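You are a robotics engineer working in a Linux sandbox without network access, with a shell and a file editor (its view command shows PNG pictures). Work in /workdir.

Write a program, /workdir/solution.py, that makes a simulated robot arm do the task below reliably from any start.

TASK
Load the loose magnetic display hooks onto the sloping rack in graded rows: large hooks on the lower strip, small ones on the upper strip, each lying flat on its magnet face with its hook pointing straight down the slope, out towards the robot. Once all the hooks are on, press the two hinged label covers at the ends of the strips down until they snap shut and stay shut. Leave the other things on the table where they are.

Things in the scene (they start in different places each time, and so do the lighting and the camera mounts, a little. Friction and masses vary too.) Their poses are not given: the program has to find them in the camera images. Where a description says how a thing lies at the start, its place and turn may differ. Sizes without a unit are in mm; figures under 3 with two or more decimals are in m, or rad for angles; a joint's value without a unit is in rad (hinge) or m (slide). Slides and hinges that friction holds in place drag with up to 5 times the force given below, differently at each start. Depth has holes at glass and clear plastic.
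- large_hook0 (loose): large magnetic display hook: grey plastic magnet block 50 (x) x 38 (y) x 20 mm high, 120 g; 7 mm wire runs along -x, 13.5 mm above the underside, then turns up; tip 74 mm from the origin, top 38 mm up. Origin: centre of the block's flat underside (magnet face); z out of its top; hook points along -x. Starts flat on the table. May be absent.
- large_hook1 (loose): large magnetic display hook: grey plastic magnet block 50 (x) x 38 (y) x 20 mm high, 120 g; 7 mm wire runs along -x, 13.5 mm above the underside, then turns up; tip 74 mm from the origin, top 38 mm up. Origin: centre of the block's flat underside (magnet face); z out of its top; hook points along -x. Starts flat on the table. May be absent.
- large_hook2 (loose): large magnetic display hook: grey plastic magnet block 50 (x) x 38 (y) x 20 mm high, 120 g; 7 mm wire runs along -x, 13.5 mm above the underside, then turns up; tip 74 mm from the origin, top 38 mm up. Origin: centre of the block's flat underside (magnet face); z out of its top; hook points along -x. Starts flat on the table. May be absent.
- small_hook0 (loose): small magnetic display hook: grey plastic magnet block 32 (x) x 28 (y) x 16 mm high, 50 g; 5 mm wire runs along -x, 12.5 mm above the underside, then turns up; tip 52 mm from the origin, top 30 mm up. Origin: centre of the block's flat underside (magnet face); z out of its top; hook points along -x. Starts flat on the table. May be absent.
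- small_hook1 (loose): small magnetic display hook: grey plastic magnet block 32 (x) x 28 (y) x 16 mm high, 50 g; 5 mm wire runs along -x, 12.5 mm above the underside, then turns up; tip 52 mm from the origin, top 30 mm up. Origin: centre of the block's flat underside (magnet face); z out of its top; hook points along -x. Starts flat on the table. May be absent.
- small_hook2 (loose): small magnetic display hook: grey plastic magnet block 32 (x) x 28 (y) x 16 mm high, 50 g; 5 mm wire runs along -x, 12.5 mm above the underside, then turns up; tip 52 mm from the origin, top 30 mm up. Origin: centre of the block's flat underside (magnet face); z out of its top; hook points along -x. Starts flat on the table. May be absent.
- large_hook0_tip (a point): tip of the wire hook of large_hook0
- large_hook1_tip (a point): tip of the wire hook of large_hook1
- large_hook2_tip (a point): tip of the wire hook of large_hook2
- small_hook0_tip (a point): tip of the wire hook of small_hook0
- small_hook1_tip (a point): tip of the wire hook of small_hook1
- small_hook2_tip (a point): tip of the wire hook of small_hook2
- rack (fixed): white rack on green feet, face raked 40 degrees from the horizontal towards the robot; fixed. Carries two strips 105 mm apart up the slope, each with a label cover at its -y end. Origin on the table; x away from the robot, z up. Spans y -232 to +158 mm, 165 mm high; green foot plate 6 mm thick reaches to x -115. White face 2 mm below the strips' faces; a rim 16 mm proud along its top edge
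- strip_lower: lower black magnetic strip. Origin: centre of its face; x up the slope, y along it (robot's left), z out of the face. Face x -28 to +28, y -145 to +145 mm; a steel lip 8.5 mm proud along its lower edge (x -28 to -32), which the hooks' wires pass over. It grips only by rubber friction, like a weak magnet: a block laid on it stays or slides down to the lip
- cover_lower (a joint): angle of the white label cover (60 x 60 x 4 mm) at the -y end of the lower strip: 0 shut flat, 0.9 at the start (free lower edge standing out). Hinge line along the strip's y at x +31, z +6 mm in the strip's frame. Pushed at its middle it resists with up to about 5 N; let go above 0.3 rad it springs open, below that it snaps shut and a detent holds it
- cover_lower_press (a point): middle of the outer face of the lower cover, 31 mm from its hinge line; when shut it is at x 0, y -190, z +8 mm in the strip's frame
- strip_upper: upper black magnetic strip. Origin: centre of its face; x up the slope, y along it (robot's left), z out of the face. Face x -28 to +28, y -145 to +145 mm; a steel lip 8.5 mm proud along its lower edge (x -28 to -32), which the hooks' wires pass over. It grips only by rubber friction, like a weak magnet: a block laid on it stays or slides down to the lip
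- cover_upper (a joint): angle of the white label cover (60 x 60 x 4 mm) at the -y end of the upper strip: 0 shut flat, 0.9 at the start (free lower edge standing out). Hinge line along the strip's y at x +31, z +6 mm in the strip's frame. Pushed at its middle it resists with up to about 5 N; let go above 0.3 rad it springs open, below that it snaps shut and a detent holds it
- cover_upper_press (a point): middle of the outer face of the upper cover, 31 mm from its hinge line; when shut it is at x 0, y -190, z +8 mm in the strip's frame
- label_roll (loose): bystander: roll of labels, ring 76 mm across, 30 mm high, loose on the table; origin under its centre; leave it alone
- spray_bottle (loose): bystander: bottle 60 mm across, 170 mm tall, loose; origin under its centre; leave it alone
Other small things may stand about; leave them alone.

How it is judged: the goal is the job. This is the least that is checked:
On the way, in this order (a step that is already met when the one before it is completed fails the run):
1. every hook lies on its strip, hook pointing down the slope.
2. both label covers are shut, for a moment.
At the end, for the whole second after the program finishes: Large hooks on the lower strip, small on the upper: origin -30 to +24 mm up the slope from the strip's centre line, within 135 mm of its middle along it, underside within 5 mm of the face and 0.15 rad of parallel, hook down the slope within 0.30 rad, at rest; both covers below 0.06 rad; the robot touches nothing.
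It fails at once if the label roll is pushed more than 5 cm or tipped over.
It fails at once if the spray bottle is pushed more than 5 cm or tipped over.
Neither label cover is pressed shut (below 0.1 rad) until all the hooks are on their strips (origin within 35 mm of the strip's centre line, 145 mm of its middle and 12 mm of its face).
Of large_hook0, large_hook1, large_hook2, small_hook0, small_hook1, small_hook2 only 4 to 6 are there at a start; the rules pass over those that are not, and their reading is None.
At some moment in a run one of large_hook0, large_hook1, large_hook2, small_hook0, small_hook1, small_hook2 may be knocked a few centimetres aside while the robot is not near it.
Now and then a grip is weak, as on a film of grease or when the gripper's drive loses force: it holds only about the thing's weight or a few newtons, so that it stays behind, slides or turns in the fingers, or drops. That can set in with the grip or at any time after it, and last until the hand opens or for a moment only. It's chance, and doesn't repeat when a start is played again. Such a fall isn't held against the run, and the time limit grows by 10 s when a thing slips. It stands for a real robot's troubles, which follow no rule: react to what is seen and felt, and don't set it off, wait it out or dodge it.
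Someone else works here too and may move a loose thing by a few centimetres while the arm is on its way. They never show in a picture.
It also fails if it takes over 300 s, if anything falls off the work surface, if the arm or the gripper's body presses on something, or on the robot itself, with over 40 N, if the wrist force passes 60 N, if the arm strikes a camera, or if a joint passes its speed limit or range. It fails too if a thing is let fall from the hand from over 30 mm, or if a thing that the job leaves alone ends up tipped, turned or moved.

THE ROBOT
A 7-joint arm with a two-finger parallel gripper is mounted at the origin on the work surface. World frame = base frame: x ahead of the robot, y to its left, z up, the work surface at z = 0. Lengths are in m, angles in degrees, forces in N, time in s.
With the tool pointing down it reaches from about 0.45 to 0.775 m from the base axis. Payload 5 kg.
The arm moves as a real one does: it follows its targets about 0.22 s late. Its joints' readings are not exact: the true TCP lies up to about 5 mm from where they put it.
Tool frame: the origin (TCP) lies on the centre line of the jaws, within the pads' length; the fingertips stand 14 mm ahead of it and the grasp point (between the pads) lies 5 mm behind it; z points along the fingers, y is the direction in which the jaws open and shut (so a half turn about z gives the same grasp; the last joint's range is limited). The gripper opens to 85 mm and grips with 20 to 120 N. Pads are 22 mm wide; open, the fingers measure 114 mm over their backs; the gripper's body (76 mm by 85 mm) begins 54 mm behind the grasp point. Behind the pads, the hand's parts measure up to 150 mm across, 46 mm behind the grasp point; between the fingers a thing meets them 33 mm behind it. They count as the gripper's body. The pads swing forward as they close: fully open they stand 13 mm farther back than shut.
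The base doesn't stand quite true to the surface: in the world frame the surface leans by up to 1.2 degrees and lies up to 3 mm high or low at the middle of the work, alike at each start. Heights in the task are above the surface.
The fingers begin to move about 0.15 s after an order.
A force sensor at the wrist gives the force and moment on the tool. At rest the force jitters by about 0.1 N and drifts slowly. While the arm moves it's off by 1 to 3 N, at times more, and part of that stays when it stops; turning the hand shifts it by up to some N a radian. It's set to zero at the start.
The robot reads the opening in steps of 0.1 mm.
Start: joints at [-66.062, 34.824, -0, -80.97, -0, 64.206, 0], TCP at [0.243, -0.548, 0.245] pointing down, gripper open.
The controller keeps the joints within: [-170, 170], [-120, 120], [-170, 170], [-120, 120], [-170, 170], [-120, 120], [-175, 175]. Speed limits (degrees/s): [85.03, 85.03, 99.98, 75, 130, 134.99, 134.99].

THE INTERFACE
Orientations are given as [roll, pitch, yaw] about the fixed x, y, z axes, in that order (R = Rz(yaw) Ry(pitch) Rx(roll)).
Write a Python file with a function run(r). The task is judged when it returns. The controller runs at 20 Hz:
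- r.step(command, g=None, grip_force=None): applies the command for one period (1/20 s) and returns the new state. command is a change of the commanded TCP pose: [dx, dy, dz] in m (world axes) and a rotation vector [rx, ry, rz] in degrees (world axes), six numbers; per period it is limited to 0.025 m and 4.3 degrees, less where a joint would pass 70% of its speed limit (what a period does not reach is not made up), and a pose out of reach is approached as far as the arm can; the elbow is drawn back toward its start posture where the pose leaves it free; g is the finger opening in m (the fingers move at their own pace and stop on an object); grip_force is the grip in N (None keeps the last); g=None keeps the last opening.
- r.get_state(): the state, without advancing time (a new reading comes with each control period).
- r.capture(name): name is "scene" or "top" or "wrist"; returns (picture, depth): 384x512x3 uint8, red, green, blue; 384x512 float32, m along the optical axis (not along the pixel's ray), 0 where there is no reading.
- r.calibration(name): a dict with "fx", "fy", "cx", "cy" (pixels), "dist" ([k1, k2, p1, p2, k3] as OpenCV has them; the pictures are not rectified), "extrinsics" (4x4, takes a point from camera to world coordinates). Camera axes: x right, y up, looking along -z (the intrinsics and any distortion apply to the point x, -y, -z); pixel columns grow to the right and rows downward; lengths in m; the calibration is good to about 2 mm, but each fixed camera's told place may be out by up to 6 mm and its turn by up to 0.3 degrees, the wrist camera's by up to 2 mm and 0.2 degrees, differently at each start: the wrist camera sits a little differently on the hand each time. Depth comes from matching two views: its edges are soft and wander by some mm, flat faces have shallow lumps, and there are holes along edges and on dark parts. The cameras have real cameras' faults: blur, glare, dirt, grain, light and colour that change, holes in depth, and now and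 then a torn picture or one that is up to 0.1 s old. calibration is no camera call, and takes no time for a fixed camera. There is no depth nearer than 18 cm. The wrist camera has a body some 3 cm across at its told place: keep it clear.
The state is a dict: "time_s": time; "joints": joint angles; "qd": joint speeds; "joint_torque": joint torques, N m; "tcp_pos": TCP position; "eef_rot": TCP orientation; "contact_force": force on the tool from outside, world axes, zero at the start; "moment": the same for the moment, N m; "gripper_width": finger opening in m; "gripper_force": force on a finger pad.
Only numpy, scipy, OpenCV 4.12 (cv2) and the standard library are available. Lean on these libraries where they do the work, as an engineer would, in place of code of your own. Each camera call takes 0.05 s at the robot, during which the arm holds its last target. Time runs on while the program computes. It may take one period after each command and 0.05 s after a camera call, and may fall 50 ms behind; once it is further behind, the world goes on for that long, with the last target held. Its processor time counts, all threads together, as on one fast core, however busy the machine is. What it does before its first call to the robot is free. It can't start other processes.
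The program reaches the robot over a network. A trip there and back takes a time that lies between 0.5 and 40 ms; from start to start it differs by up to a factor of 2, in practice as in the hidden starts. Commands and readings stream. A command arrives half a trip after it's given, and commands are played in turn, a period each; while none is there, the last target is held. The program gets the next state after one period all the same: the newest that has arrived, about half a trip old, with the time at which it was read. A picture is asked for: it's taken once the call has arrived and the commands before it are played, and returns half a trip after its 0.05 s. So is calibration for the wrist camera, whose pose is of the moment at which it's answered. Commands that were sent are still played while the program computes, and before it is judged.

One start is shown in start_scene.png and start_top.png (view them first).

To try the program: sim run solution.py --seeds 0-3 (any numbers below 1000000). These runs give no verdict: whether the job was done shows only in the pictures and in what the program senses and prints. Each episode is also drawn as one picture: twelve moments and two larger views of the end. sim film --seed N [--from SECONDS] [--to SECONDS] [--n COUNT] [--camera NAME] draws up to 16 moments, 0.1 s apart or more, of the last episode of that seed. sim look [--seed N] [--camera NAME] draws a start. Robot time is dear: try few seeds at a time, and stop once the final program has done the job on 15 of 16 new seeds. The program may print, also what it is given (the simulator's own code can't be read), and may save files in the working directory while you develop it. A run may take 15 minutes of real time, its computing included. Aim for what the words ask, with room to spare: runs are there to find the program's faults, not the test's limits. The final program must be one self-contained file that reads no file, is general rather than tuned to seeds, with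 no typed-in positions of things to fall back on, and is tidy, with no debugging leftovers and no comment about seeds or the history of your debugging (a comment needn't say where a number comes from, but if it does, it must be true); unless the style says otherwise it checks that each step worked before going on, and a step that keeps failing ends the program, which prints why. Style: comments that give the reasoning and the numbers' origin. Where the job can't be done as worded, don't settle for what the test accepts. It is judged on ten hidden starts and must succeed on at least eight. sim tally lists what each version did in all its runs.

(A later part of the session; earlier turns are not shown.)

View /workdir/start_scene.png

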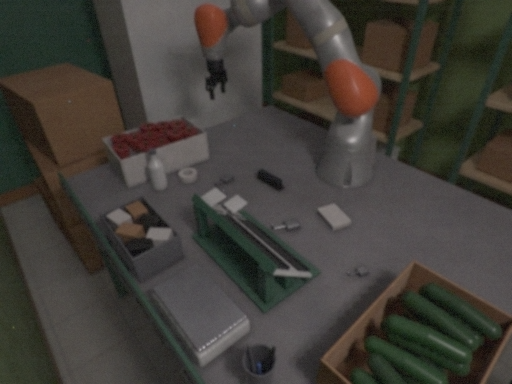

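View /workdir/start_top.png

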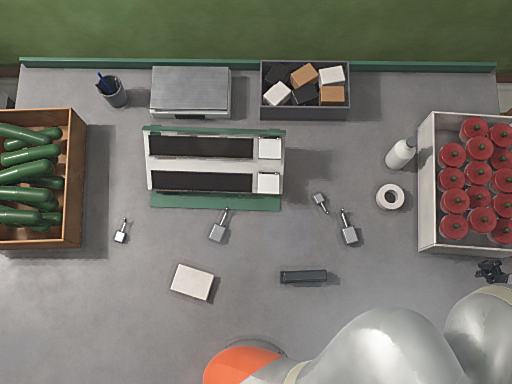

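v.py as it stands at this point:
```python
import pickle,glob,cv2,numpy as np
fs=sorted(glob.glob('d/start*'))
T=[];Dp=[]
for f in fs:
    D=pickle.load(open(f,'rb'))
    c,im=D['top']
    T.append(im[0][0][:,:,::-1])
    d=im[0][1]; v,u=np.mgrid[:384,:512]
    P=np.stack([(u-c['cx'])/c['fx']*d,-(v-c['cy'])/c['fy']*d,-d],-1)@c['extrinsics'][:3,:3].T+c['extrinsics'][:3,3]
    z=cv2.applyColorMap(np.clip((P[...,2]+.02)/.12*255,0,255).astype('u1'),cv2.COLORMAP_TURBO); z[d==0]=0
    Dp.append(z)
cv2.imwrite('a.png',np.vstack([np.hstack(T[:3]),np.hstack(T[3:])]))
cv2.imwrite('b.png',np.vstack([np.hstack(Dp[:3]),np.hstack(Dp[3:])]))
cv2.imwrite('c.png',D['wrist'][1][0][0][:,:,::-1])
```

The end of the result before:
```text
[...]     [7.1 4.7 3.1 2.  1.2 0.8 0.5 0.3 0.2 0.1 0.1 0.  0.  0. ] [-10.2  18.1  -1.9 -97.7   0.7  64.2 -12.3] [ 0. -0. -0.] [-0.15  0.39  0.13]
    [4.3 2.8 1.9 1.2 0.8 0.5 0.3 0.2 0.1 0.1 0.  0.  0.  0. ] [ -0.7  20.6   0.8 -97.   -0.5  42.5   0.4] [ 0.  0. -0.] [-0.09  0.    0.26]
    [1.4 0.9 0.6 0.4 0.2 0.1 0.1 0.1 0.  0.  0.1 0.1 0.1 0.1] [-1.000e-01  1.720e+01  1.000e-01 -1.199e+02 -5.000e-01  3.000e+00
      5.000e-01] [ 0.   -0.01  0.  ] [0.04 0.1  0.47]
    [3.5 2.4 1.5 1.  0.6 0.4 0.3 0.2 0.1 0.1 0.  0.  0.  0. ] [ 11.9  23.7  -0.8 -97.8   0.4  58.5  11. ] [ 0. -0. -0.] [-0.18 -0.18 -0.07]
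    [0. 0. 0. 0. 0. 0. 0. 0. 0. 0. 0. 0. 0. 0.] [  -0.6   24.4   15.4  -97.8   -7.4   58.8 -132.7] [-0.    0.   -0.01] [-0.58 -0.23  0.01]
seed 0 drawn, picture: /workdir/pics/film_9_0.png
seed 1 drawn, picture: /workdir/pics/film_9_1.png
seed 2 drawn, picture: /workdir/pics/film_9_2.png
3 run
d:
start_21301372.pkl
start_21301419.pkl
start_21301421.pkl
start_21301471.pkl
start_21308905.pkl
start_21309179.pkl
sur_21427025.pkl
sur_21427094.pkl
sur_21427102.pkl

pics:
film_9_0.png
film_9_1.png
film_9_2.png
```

```bash
cd /workdir; cat > v.py <<'E'
import pickle,glob,cv2,numpy as np,sys
def cloud(c,d):
    v,u=np.mgrid[:384,:512]
    K=np.array([[c['fx'],0,c['cx']],[0,c['fy'],c['cy']],[0,0,1]])
    n=cv2.undistortPoints(np.stack([u,v],-1).reshape(-1,1,2).astype('f4'),K,c['dist']).reshape(384,512,2)
    return np.stack([n[...,0]*d,-n[...,1]*d,-d],-1)@c['extrinsics'][:3,:3].T+c['extrinsics'][:3,3]
if __name__=='__main__':
  fs=sorted(glob.glob('d/sur*'))
  D=pickle.load(open(fs[0],'rb'))
  T=[];Z=[]
  for s,c,im in D['v'][:9]:
    d=im[0][1];P=cloud(c,d)
    z=cv2.applyColorMap(np.clip((P[...,2]+.015)/.06*255,0,255).astype('u1'),cv2.COLORMAP_TURBO); z[d==0]=0
    T.append(im[0][0][:,:,::-1]);Z.append(z)
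  cv2.imwrite('a.png',np.vstack([np.hstack(T[i:i+3]) for i in (0,3,6)]))
  cv2.imwrite('b.png',np.vstack([np.hstack(Z[i:i+3]) for i in (0,3,6)]))
E
python3 v.py
```

View /workdir/a.png

View /workdir/b.png

View /workdir/pics/film_9_0.png

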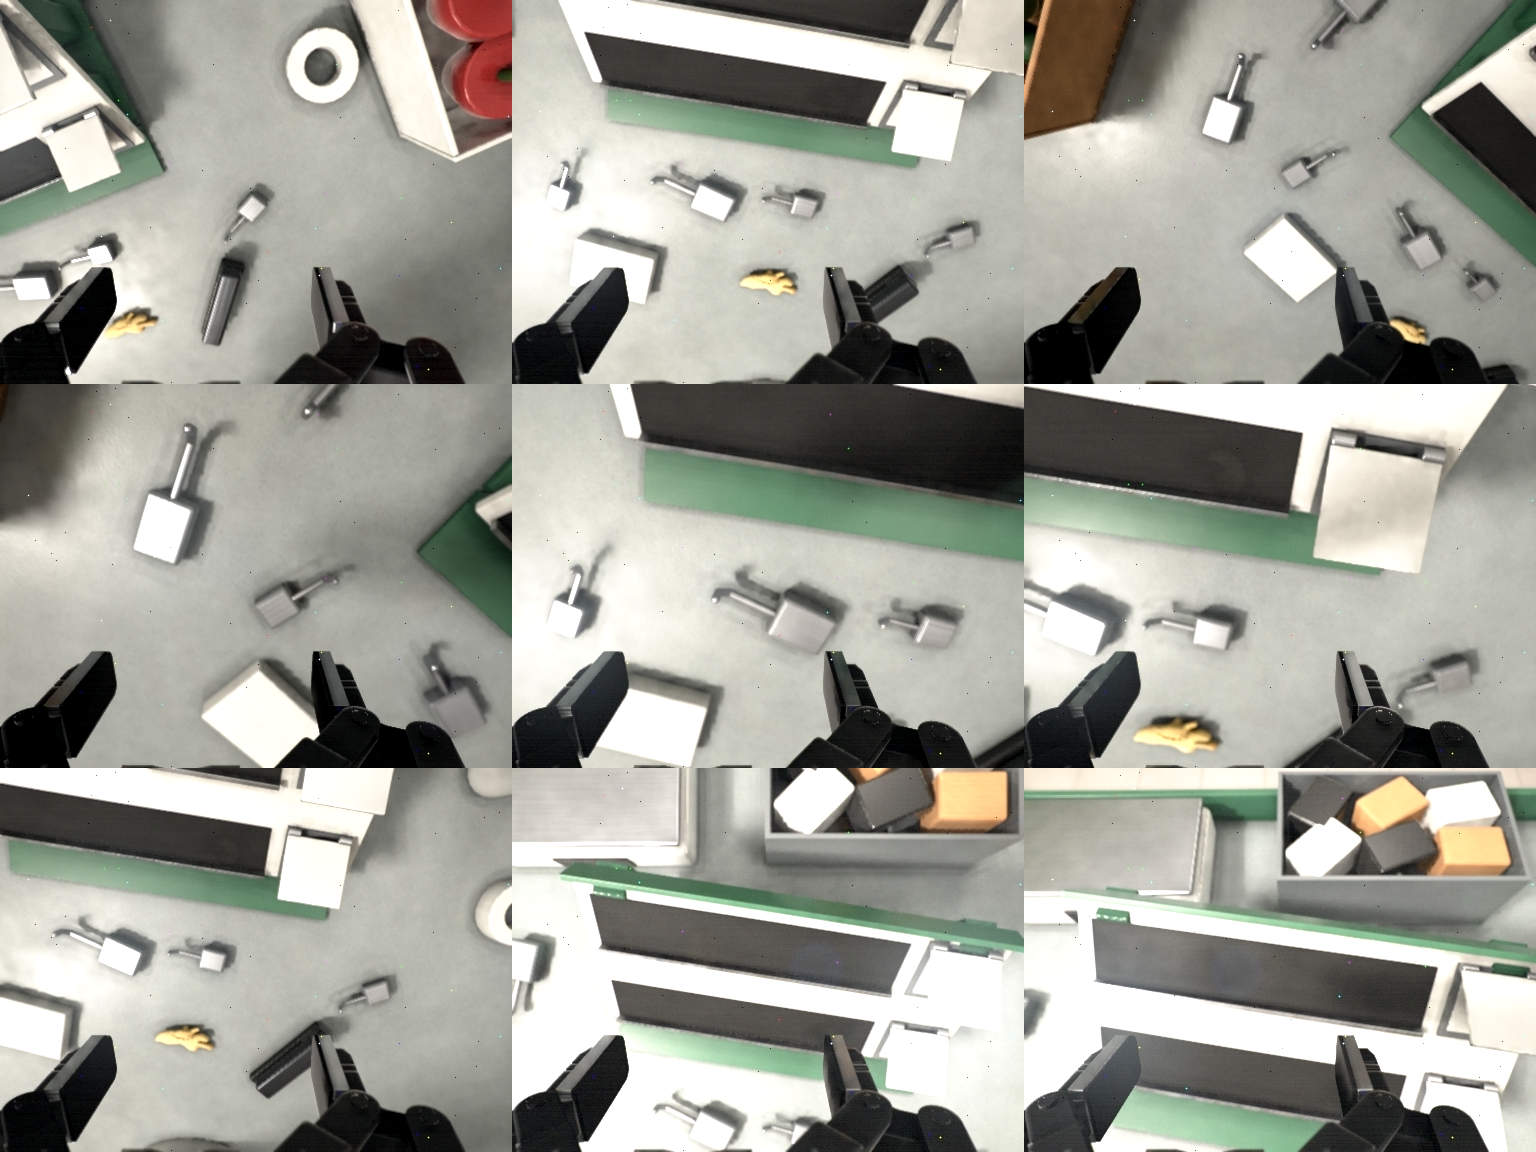

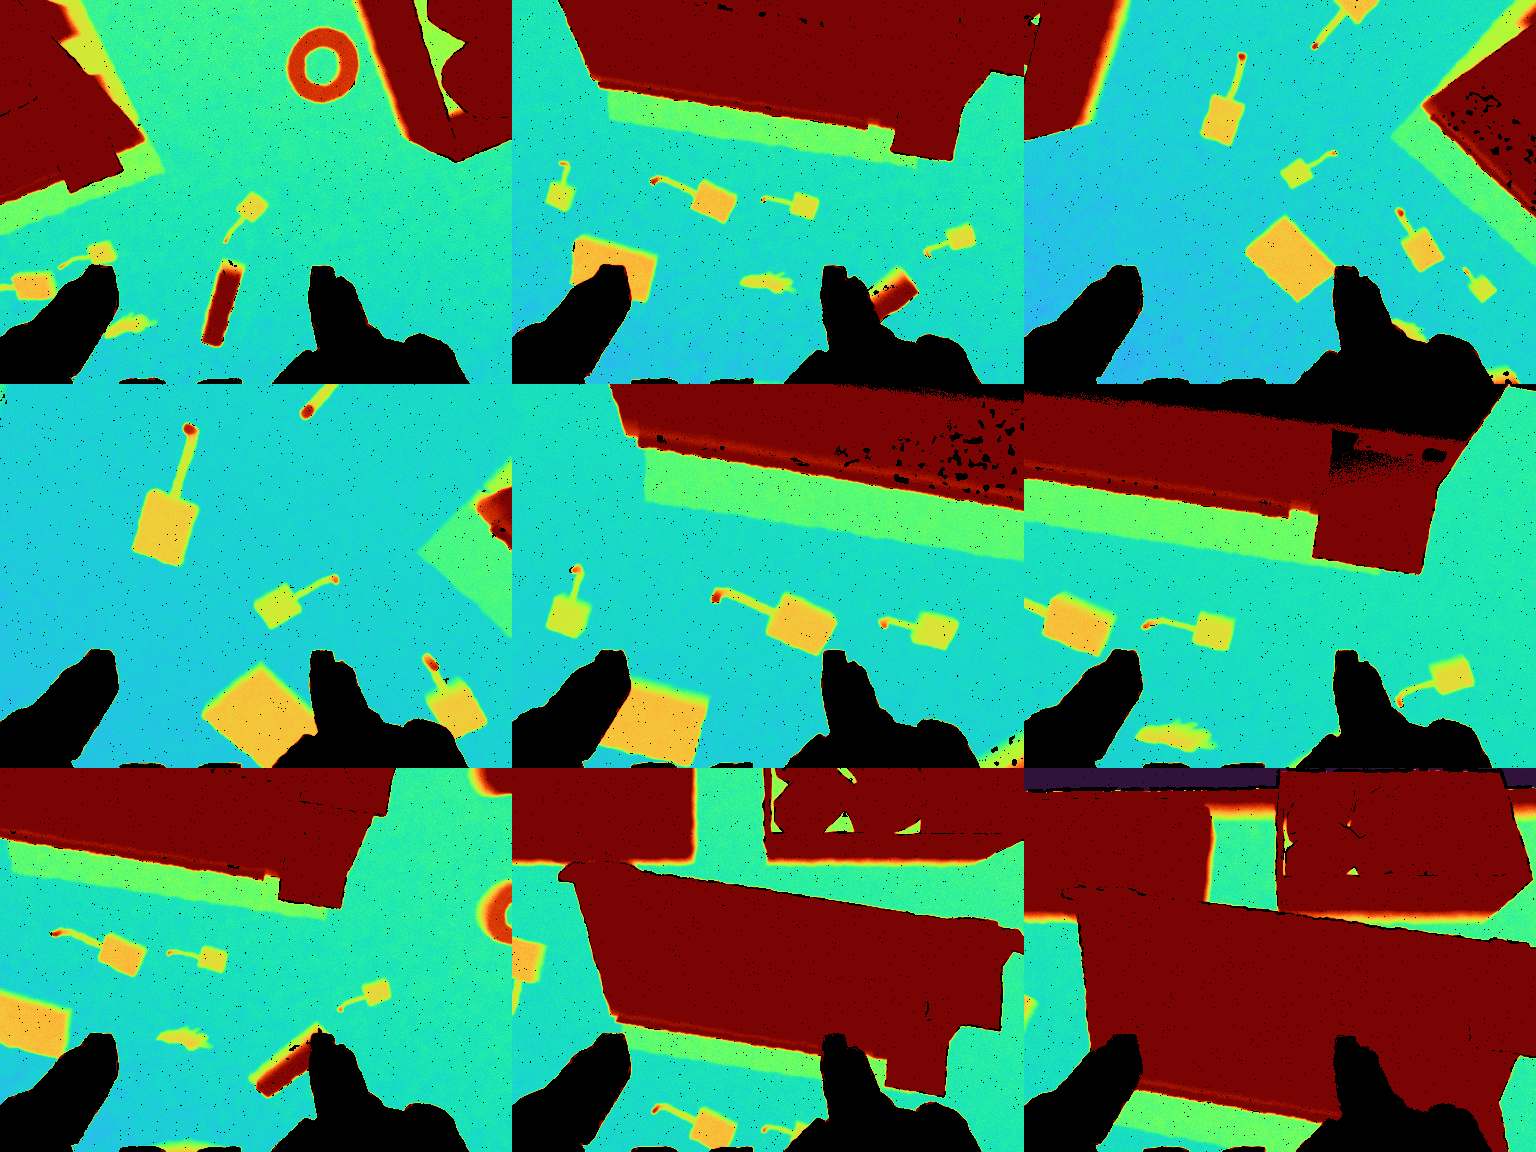

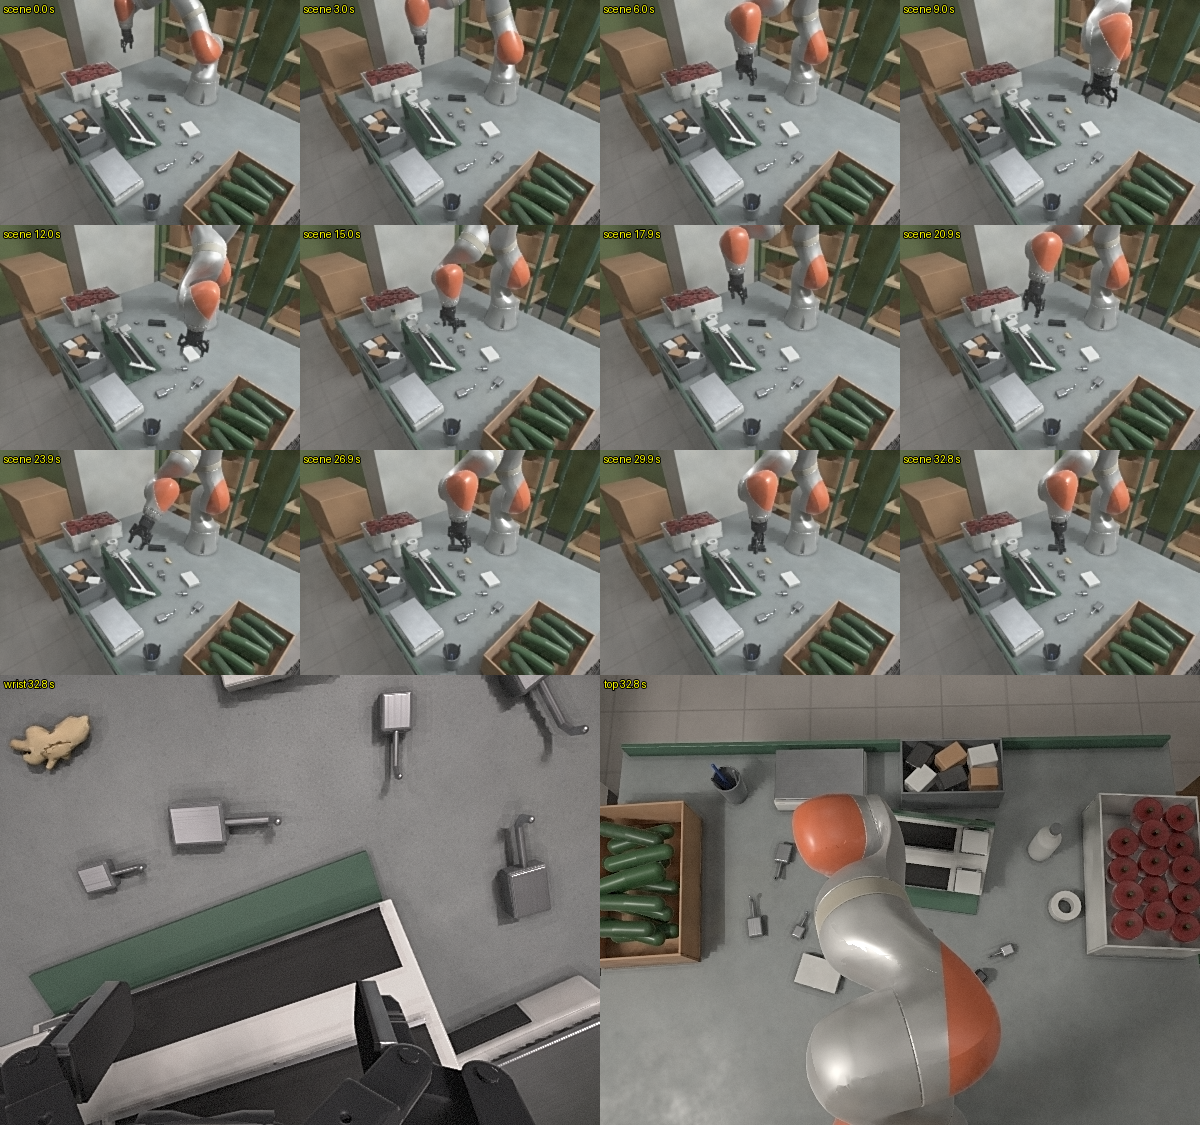

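```bash
cd /workdir; cat > v2.py <<'E'
from v import *
def fit(P,n,d,tols):
    for t in tols:
        m=np.abs(P@n-d)<t
        c=P[m].mean(0); w,V=np.linalg.eigh(np.cov(P[m].T)); n=V[:,0]*np.sign(V[2,0]); d=c@n
    return n,d,m
out=[]
for f in sorted(glob.glob('d/sur*')):
    D=pickle.load(open(f,'rb'))
    for k in (0,1,2,3,4,5,6,9,10):
        s,c,im=D['v'][k];d=im[0][1];P=cloud(c,d)[d>0][::7]
        n,dd,m=fit(P,np.array([0,0,1.]),0,(.015,.006,.003,.002))
        print(k,n.round(4),'z at(.55,0)',round((dd-n[0]*.55)/n[2]*1e3,1),'sd',((P[m]@n).std()*1e3).round(2))
    row=[]
    for k in (7,8):
        s,c,im=D['v'][k];d=im[0][1];PP=cloud(c,d);P=PP[d>0][::5]
        P=P[(P[:,2]>.04)&(P[:,2]<.15)&(P[:,0]<.78)]
        best=max(((np.histogram(P@n,np.arange(-.6,0,.004))[0].max(),np.histogram(P@n,np.arange(-.6,0,.004))[0].argmax(),tuple(n)) for n in [np.array([-.643*np.cos(a),-.643*np.sin(a),.766]) for a in np.radians(np.arange(-20,21))]))
        n,dd,m=fit(P,np.array(best[2]),-.6+.004*best[1]+.002,(.005,.004,.003))
        print('rack',np.degrees(np.arccos(n[2])),np.degrees(np.arctan2(-n[1],-n[0])),dd)
        ey=np.cross(n,[1,0,0]);ey=np.cross([0,0,1],-n);ey/=np.linalg.norm(ey);ex=np.cross(ey,n)
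        Q=PP[d>0];col=im[0][0][d>0]
        o=n*dd; o=o+ex*(0.1-o[2])/ex[2]; o=o-ey*o[1]/ey[1]; print(o)
        L=(Q-o)@np.c_[ex,ey,n]
        k2=(np.abs(L[:,2])<.07)&(np.abs(L[:,0])<.149)&(np.abs(L[:,1])<.299)
        L=L[k2];col=col[k2];i=np.argsort(L[:,2]);L=L[i];col=col[i]
        A=np.zeros((300,600,3),'u1');H=np.zeros((300,600))-1
        u=(300-L[:,1]*1e3).astype(int);v=(150-L[:,0]*1e3).astype(int)
        A[v,u]=col[:,::-1];H[v,u]=L[:,2]
        z=cv2.applyColorMap(np.clip((H+.005)/.025*255,0,255).astype('u1'),cv2.COLORMAP_TURBO);z[H==-1]=0
        if k==7: out.append(np.hstack([A,z]))
        if k==7:
            mm=(np.abs(L[:,1])<.05)
            print([(x,round(float(np.median(L[mm&(np.abs(L[:,0]*1e3-x)<1),2]))*1e3,1),int(np.median(col[mm&(np.abs(L[:,0]*1e3-x)<1),1]))) for x in range(-100,110,3) if (mm&(np.abs(L[:,0]*1e3-x)<1)).sum()>3])
cv2.imwrite('a.png',np.vstack(out))
E
python3 v2.py
```

View /workdir/a.png

```text
0 [-0.0088  0.006   0.9999] z at(.55,0) 5.6 sd 0.81
1 [-0.008   0.0037  1.    ] z at(.55,0) 5.2 sd 0.8
2 [-0.006   0.0016  1.    ] z at(.55,0) 3.9 sd 0.81
3 [-0.0053  0.0011  1.    ] z at(.55,0) 3.3 sd 0.69
4 [-0.0078  0.0023  1.    ] z at(.55,0) 4.5 sd 0.68
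5 [-0.0075  0.004   1.    ] z at(.55,0) 5.0 sd 0.67
6 [-0.0073  0.0049  1.    ] z at(.55,0) 5.3 sd 0.8
9 [-0.0074  0.0027  1.    ] z at(.55,0) 4.7 sd 0.76
10 [-0.0096  0.0085  0.9999] z at(.55,0) 5.5 sd 0.78
rack 40.50837761521692 -9.139570109412968 -0.32520296376908303
[0.62564502 0.         0.1       ]
[(-100, 3.7, 178), (-97, 5.3, 175), (-94, 7.2, 177), (-91, 6.1, 73), (-88, 1.4, 69), (-85, 0.8, 76), (-82, 0.6, 82), (-79, 0.7, 82), (-76, 0.5, 82), (-73, 0.6, 81), (-70, 0.5, 82), (-67, 0.4, 83), (-64, 0.4, 83), (-61, 0.4, 84), (-58, 0.3, 84), (-55, 0.2, 84), (-52, 0.2, 86), (-49, 0.2, 86), (-46, 0.3, 86), (-43, 0.2, 86), (-40, 0.3, 86), (-37, 0.3, 84), (-34, -0.6, 226), (-31, -1.5, 255), (-28, -1.5, 255), (-25, -1.5, 255), (-22, -1.4, 255), (-19, -1.4, 255), (-16, -1.3, 255), (-13, -1.4, 255), (-10, -1.4, 255), (-7, -1.6, 255), (-4, -1.5, 255), (-1, -1.4, 255), (2, -0.4, 255), (5, 1.9, 255), (8, 4.5, 219), (11, 6.6, 182), (14, 7.9, 150), (17, 1.5, 68), (20, 0.4, 82), (23, 0.6, 86), (26, 0.5, 86), (29, 0.6, 86), (32, 0.5, 86), (35, 0.4, 87), (38, 0.5, 88), (41, 0.5, 89), (44, 0.5, 88), (47, 0.5, 89), (50, 0.6, 89), (53, 0.6, 88), (56, 0.5, 88), (59, 0.6, 88), (62, 0.5, 87), (65, 0.7, 86), (68, 0.6, 84), (71, -0.4, 197), (74, -1.3, 255), (77, -1.1, 255), (80, 0.8, 255), (83, 4.8, 255), (86, 8.9, 246), (89, 12.8, 200), (92, 14.3, 200), (95, 4.4, 112)]
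rack 40.55023851949207 -9.103748805948749 -0.32542924054094363
[0.62532639 0.         0.1       ]
0 [-0.0076  0.0077  0.9999] z at(.55,0) 4.9 sd 0.8
1 [-0.0077  0.0058  1.    ] z at(.55,0) 5.2 sd 0.8
2 [-0.0067  0.0036  1.    ] z at(.55,0) 4.5 sd 0.8
3 [-0.0063  0.003   1.    ] z at(.55,0) 3.9 sd 0.69
4 [-0.0075  0.0041  1.    ] z at(.55,0) 4.5 sd 0.66
5 [-0.0072  0.006   1.    ] z at(.55,0) 4.7 sd 0.67
6 [-0.0071  0.0071  0.9999] z at(.55,0) 5.0 sd 0.79
9 [-0.0072  0.0046  1.    ] z at(.55,0) 4.8 sd 0.76
10 [-0.0108  0.0069  0.9999] z at(.55,0) 5.3 sd 0.77
rack 40.411246340073305 4.449414070336616 -0.32783797112007534
[0.62504922 0.         0.1       ]
[(-100, 4.3, 84), (-97, 5.5, 82), (-94, 7.1, 82), (-91, 6.7, 39), (-88, 1.6, 12), (-85, 0.5, 15), (-82, 0.7, 16), (-79, 0.6, 18), (-76, 0.5, 18), (-73, 0.5, 18), (-70, 0.6, 18), (-67, 0.7, 19), (-64, 0.7, 19), (-61, 0.8, 20), (-58, 0.8, 20), (-55, 0.9, 20), (-52, 0.7, 20), (-49, 0.8, 20), (-46, 0.7, 20), (-43, 0.7, 20), (-40, 0.4, 20), (-37, 0.5, 20), (-34, -0.2, 88), (-31, -1.3, 185), (-28, -1.3, 194), (-25, -1.4, 197), (-22, -1.3, 198), (-19, -1.4, 197), (-16, -1.4, 195), (-13, -1.3, 194), (-10, -1.2, 194), (-7, -1.2, 194), (-4, -1.1, 189), (-1, -1.2, 177), (2, 0.4, 169), (5, 2.6, 151), (8, 5.0, 129), (11, 7.2, 111), (14, 6.7, 36), (17, 0.9, 11), (20, 0.5, 16), (23, 0.6, 16), (26, 0.6, 16), (29, 0.5, 18), (32, 0.4, 16), (35, 0.4, 18), (38, 0.4, 18), (41, 0.6, 18), (44, 0.6, 16), (47, 0.8, 16), (50, 0.7, 16), (53, 0.6, 16), (56, 0.6, 16), (59, 0.6, 16), (62, 0.5, 15), (65, 0.6, 14), (68, 0.6, 14), (71, -0.4, 82), (74, -1.3, 160), (77, -1.2, 156), (80, 0.8, 149), (83, 4.5, 135), (86, 8.2, 103), (89, 12.3, 92), (92, 14.2, 95), (95, 5.2, 49)]
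rack 40.37329032741225 4.540572313062713 -0.32717010359213483
[0.62464652 0.         0.1       ]
0 [-0.007   0.0102  0.9999] z at(.55,0) 2.5 sd 0.8
1 [-0.0087  0.0083  0.9999] z at(.55,0) 3.5 sd 0.8
2 [-0.0087  0.0053  0.9999] z at(.55,0) 3.5 sd 0.81
3 [-0.0083  0.0048  1.    ] z at(.55,0) 3.3 sd 0.69
4 [-0.0082  0.0066  0.9999] z at(.55,0) 3.5 sd 0.68
5 [-0.0082  0.0086  0.9999] z at(.55,0) 3.2 sd 0.67
6 [-0.0081  0.0095  0.9999] z at(.55,0) 3.2 sd 0.8
9 [-0.0082  0.0073  0.9999] z at(.55,0) 3.6 sd 0.76
10 [-0.0113  0.0042  0.9999] z at(.55,0) 3.5 sd 0.77
rack 40.58037066737811 -8.487085018471664 -0.32332853926598215
[0.62058429 0.         0.1       ]
[(-100, 5.2, 96), (-97, 6.5, 87), (-94, 6.8, 55), (-91, 2.0, 39), (-88, 0.6, 43), (-85, 0.6, 45), (-82, 0.6, 47), (-79, 0.7, 47), (-76, 0.7, 47), (-73, 0.8, 47), (-70, 0.6, 47), (-67, 0.5, 47), (-64, 0.5, 47), (-61, 0.5, 47), (-58, 0.4, 47), (-55, 0.5, 47), (-52, 0.4, 47), (-49, 0.4, 47), (-46, 0.4, 47), (-43, 0.4, 47), (-40, 0.4, 47), (-37, -0.3, 88), (-34, -1.3, 216), (-31, -1.4, 223), (-28, -1.5, 228), (-25, -1.4, 228), (-22, -1.6, 228), (-19, -1.5, 228), (-16, -1.5, 227), (-13, -1.4, 227), (-10, -1.6, 226), (-7, -1.5, 216), (-4, -1.4, 204), (-1, -0.5, 182), (2, 1.7, 147), (5, 3.9, 119), (8, 6.3, 100), (11, 7.4, 74), (14, 2.1, 38), (17, 0.5, 43), (20, 0.6, 44), (23, 0.5, 44), (26, 0.4, 44), (29, 0.3, 44), (32, 0.5, 45), (35, 0.4, 45), (38, 0.5, 45), (41, 0.4, 45), (44, 0.4, 47), (47, 0.6, 45), (50, 0.6, 45), (53, 0.7, 45), (56, 0.7, 45), (59, 0.5, 44), (62, 0.4, 44), (65, 0.4, 44), (68, -0.1, 57), (71, -1.5, 184), (74, -1.2, 173), (77, 0.9, 163), (80, 4.1, 146), (83, 8.2, 120), (86, 11.5, 101), (89, 14.2, 98), (92, 5.5, 88)]
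rack 40.525437333964646 -8.400988598252338 -0.32286333866316314
[0.62051473 0.         0.1       ]
```

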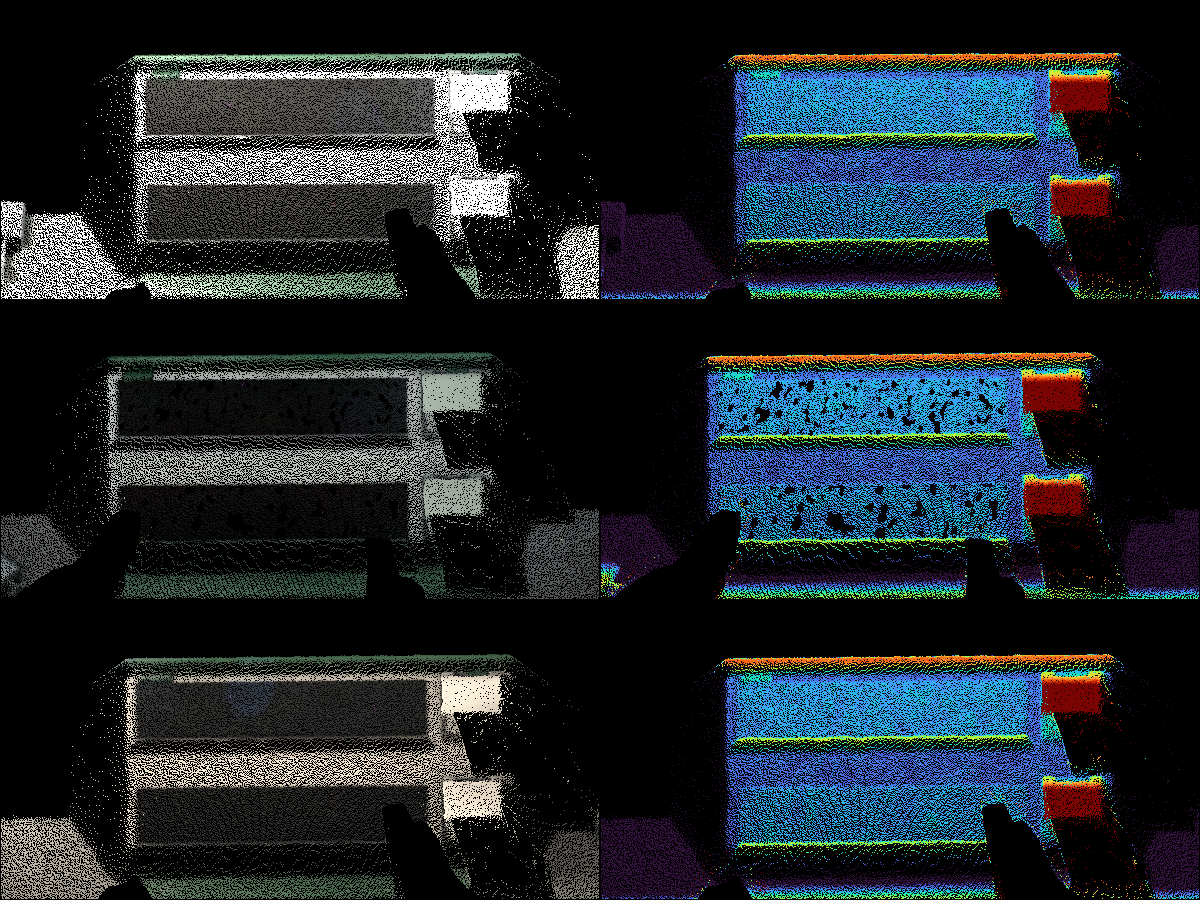

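```bash
cd /workdir; cat > v3.py <<'E'
from v import *
from scipy import ndimage as N
out=[]
for f in sorted(glob.glob('d/sur*')):
    D=pickle.load(open(f,'rb'))
    for k in (0,1,2,3,4,5):
        s,c,im=D['v'][k];d=im[0][1];d=cv2.medianBlur(d,3);P=cloud(c,d)
        Q=P[(d>0)&(np.abs(P[...,2]-.004)<.004)][::9];A=np.c_[Q[:,:2],np.ones(len(Q))];w=np.linalg.lstsq(A,Q[:,2],rcond=None)[0]
        h=P[...,2]-P[...,:2]@w[:2]-w[2]
        lab,n=N.label((h>.009)&(d>0))
        for i in range(1,n+1):
            m=lab==i
            if m.sum()<150 or h[m].max()>.042 or h[m].max()<.024: continue
            p=P[m][:,:2];hh=h[m];c0=p.mean(0);e=np.linalg.eigh(np.cov(p.T))[1][:,1]
            x=(p-c0)@e
            if x.max()>-x.min(): e=-e;x=-x
            y=(p-c0)@[-e[1],e[0]]
            if np.ptp(y)>.05: continue
            print(k,c0.round(3),'r',np.hypot(*c0).round(3),'len',np.ptp(x).round(4),'w',np.ptp(y).round(4),'top',np.median(hh).round(4),hh.max().round(4))
            if k>=3:
                I=np.zeros((200,480,3),'u1'); x=x-x.max()
                I[np.clip(199-hh*4e3,0,199).astype(int),np.clip(460+x*4e3,0,479).astype(int)]=255
                I[:,20::40,2]=150;I[39::40,:,2]=150
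                out.append(I)
out=out[:12]
cv2.imwrite('a.png',np.vstack([np.hstack(out[i:i+3]) for i in range(0,len(out)-2,3)]))
E
python3 v3.py
```

View /workdir/a.png

```text
0 [0.435 0.053] r 0.438 len 0.094 w 0.0455 top 0.0197 0.0352
1 [0.448 0.249] r 0.512 len 0.0717 w 0.0315 top 0.0154 0.0259
1 [0.44  0.064] r 0.445 len 0.1086 w 0.0447 top 0.0201 0.0359
1 [ 0.431 -0.051] r 0.434 len 0.0718 w 0.031 top 0.0158 0.0257
1 [ 0.381 -0.259] r 0.461 len 0.0701 w 0.0352 top 0.0157 0.0261
2 [0.618 0.3  ] r 0.687 len 0.0848 w 0.0337 top 0.0188 0.0368
2 [0.465 0.366] r 0.591 len 0.1073 w 0.0398 top 0.0201 0.0374
2 [0.448 0.253] r 0.514 len 0.0716 w 0.029 top 0.0159 0.0259
2 [0.439 0.068] r 0.444 len 0.1083 w 0.0396 top 0.0199 0.0356
3 [0.585 0.312] r 0.663 len 0.0332 w 0.0083 top 0.0168 0.0381
3 [0.466 0.365] r 0.592 len 0.106 w 0.0413 top 0.0202 0.0382
3 [0.448 0.253] r 0.515 len 0.0716 w 0.0295 top 0.016 0.0287
4 [0.448 0.249] r 0.512 len 0.0739 w 0.0312 top 0.0159 0.0292
4 [0.441 0.066] r 0.446 len 0.1057 w 0.0441 top 0.0202 0.0372
4 [ 0.431 -0.049] r 0.434 len 0.0723 w 0.0298 top 0.0161 0.029
4 [ 0.291 -0.148] r 0.326 len 0.0506 w 0.0262 top 0.0137 0.0312
5 [ 0.43  -0.052] r 0.434 len 0.0771 w 0.0318 top 0.0161 0.0291
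5 [ 0.382 -0.26 ] r 0.462 len 0.0723 w 0.0343 top 0.0158 0.0276
0 [ 0.415 -0.378] r 0.561 len 0.1072 w 0.0416 top 0.0202 0.035
0 [ 0.454 -0.048] r 0.456 len 0.0713 w 0.0368 top 0.0156 0.0243
1 [0.499 0.275] r 0.57 len 0.081 w 0.0454 top 0.0178 0.0354
1 [ 0.454 -0.044] r 0.456 len 0.0744 w 0.031 top 0.016 0.0246
1 [0.439 0.126] r 0.456 len 0.079 w 0.0292 top 0.0159 0.0256
1 [ 0.424 -0.322] r 0.532 len 0.0343 w 0.0149 top 0.0167 0.036
2 [0.51  0.299] r 0.591 len 0.1086 w 0.0392 top 0.0202 0.036
2 [0.438 0.13 ] r 0.457 len 0.0715 w 0.0315 top 0.0156 0.0245
3 [0.51  0.299] r 0.591 len 0.1127 w 0.0393 top 0.0202 0.0376
3 [0.44  0.129] r 0.459 len 0.0674 w 0.0393 top 0.0158 0.0362
3 [0.323 0.303] r 0.443 len 0.0735 w 0.0325 top 0.0158 0.0275
4 [0.49  0.265] r 0.557 len 0.0663 w 0.0343 top 0.0158 0.0371
4 [ 0.454 -0.042] r 0.456 len 0.087 w 0.0288 top 0.0161 0.0285
4 [0.44  0.126] r 0.458 len 0.0846 w 0.0298 top 0.016 0.0287
5 [ 0.454 -0.045] r 0.456 len 0.0737 w 0.0315 top 0.016 0.028
5 [ 0.424 -0.317] r 0.53 len 0.0274 w 0.0165 top 0.0205 0.037
0 [ 0.542 -0.308] r 0.623 len 0.0718 w 0.0279 top 0.0161 0.0261
0 [ 0.387 -0.208] r 0.44 len 0.1055 w 0.0445 top 0.0198 0.0371
1 [0.431 0.091] r 0.44 len 0.1065 w 0.0455 top 0.0196 0.0357
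1 [0.459 0.237] r 0.516 len 0.0716 w 0.0338 top 0.0154 0.0262
1 [ 0.389 -0.204] r 0.439 len 0.1064 w 0.0427 top 0.0199 0.0358
2 [0.436 0.391] r 0.585 len 0.1054 w 0.0401 top 0.0199 0.0363
2 [0.459 0.241] r 0.518 len 0.0756 w 0.0284 top 0.0156 0.0244
2 [0.43  0.095] r 0.44 len 0.1089 w 0.0437 top 0.0197 0.0362
3 [0.436 0.391] r 0.586 len 0.106 w 0.0412 top 0.0202 0.038
4 [0.459 0.238] r 0.517 len 0.0717 w 0.0339 top 0.0158 0.0283
4 [0.431 0.092] r 0.44 len 0.1068 w 0.043 top 0.0201 0.0379
```

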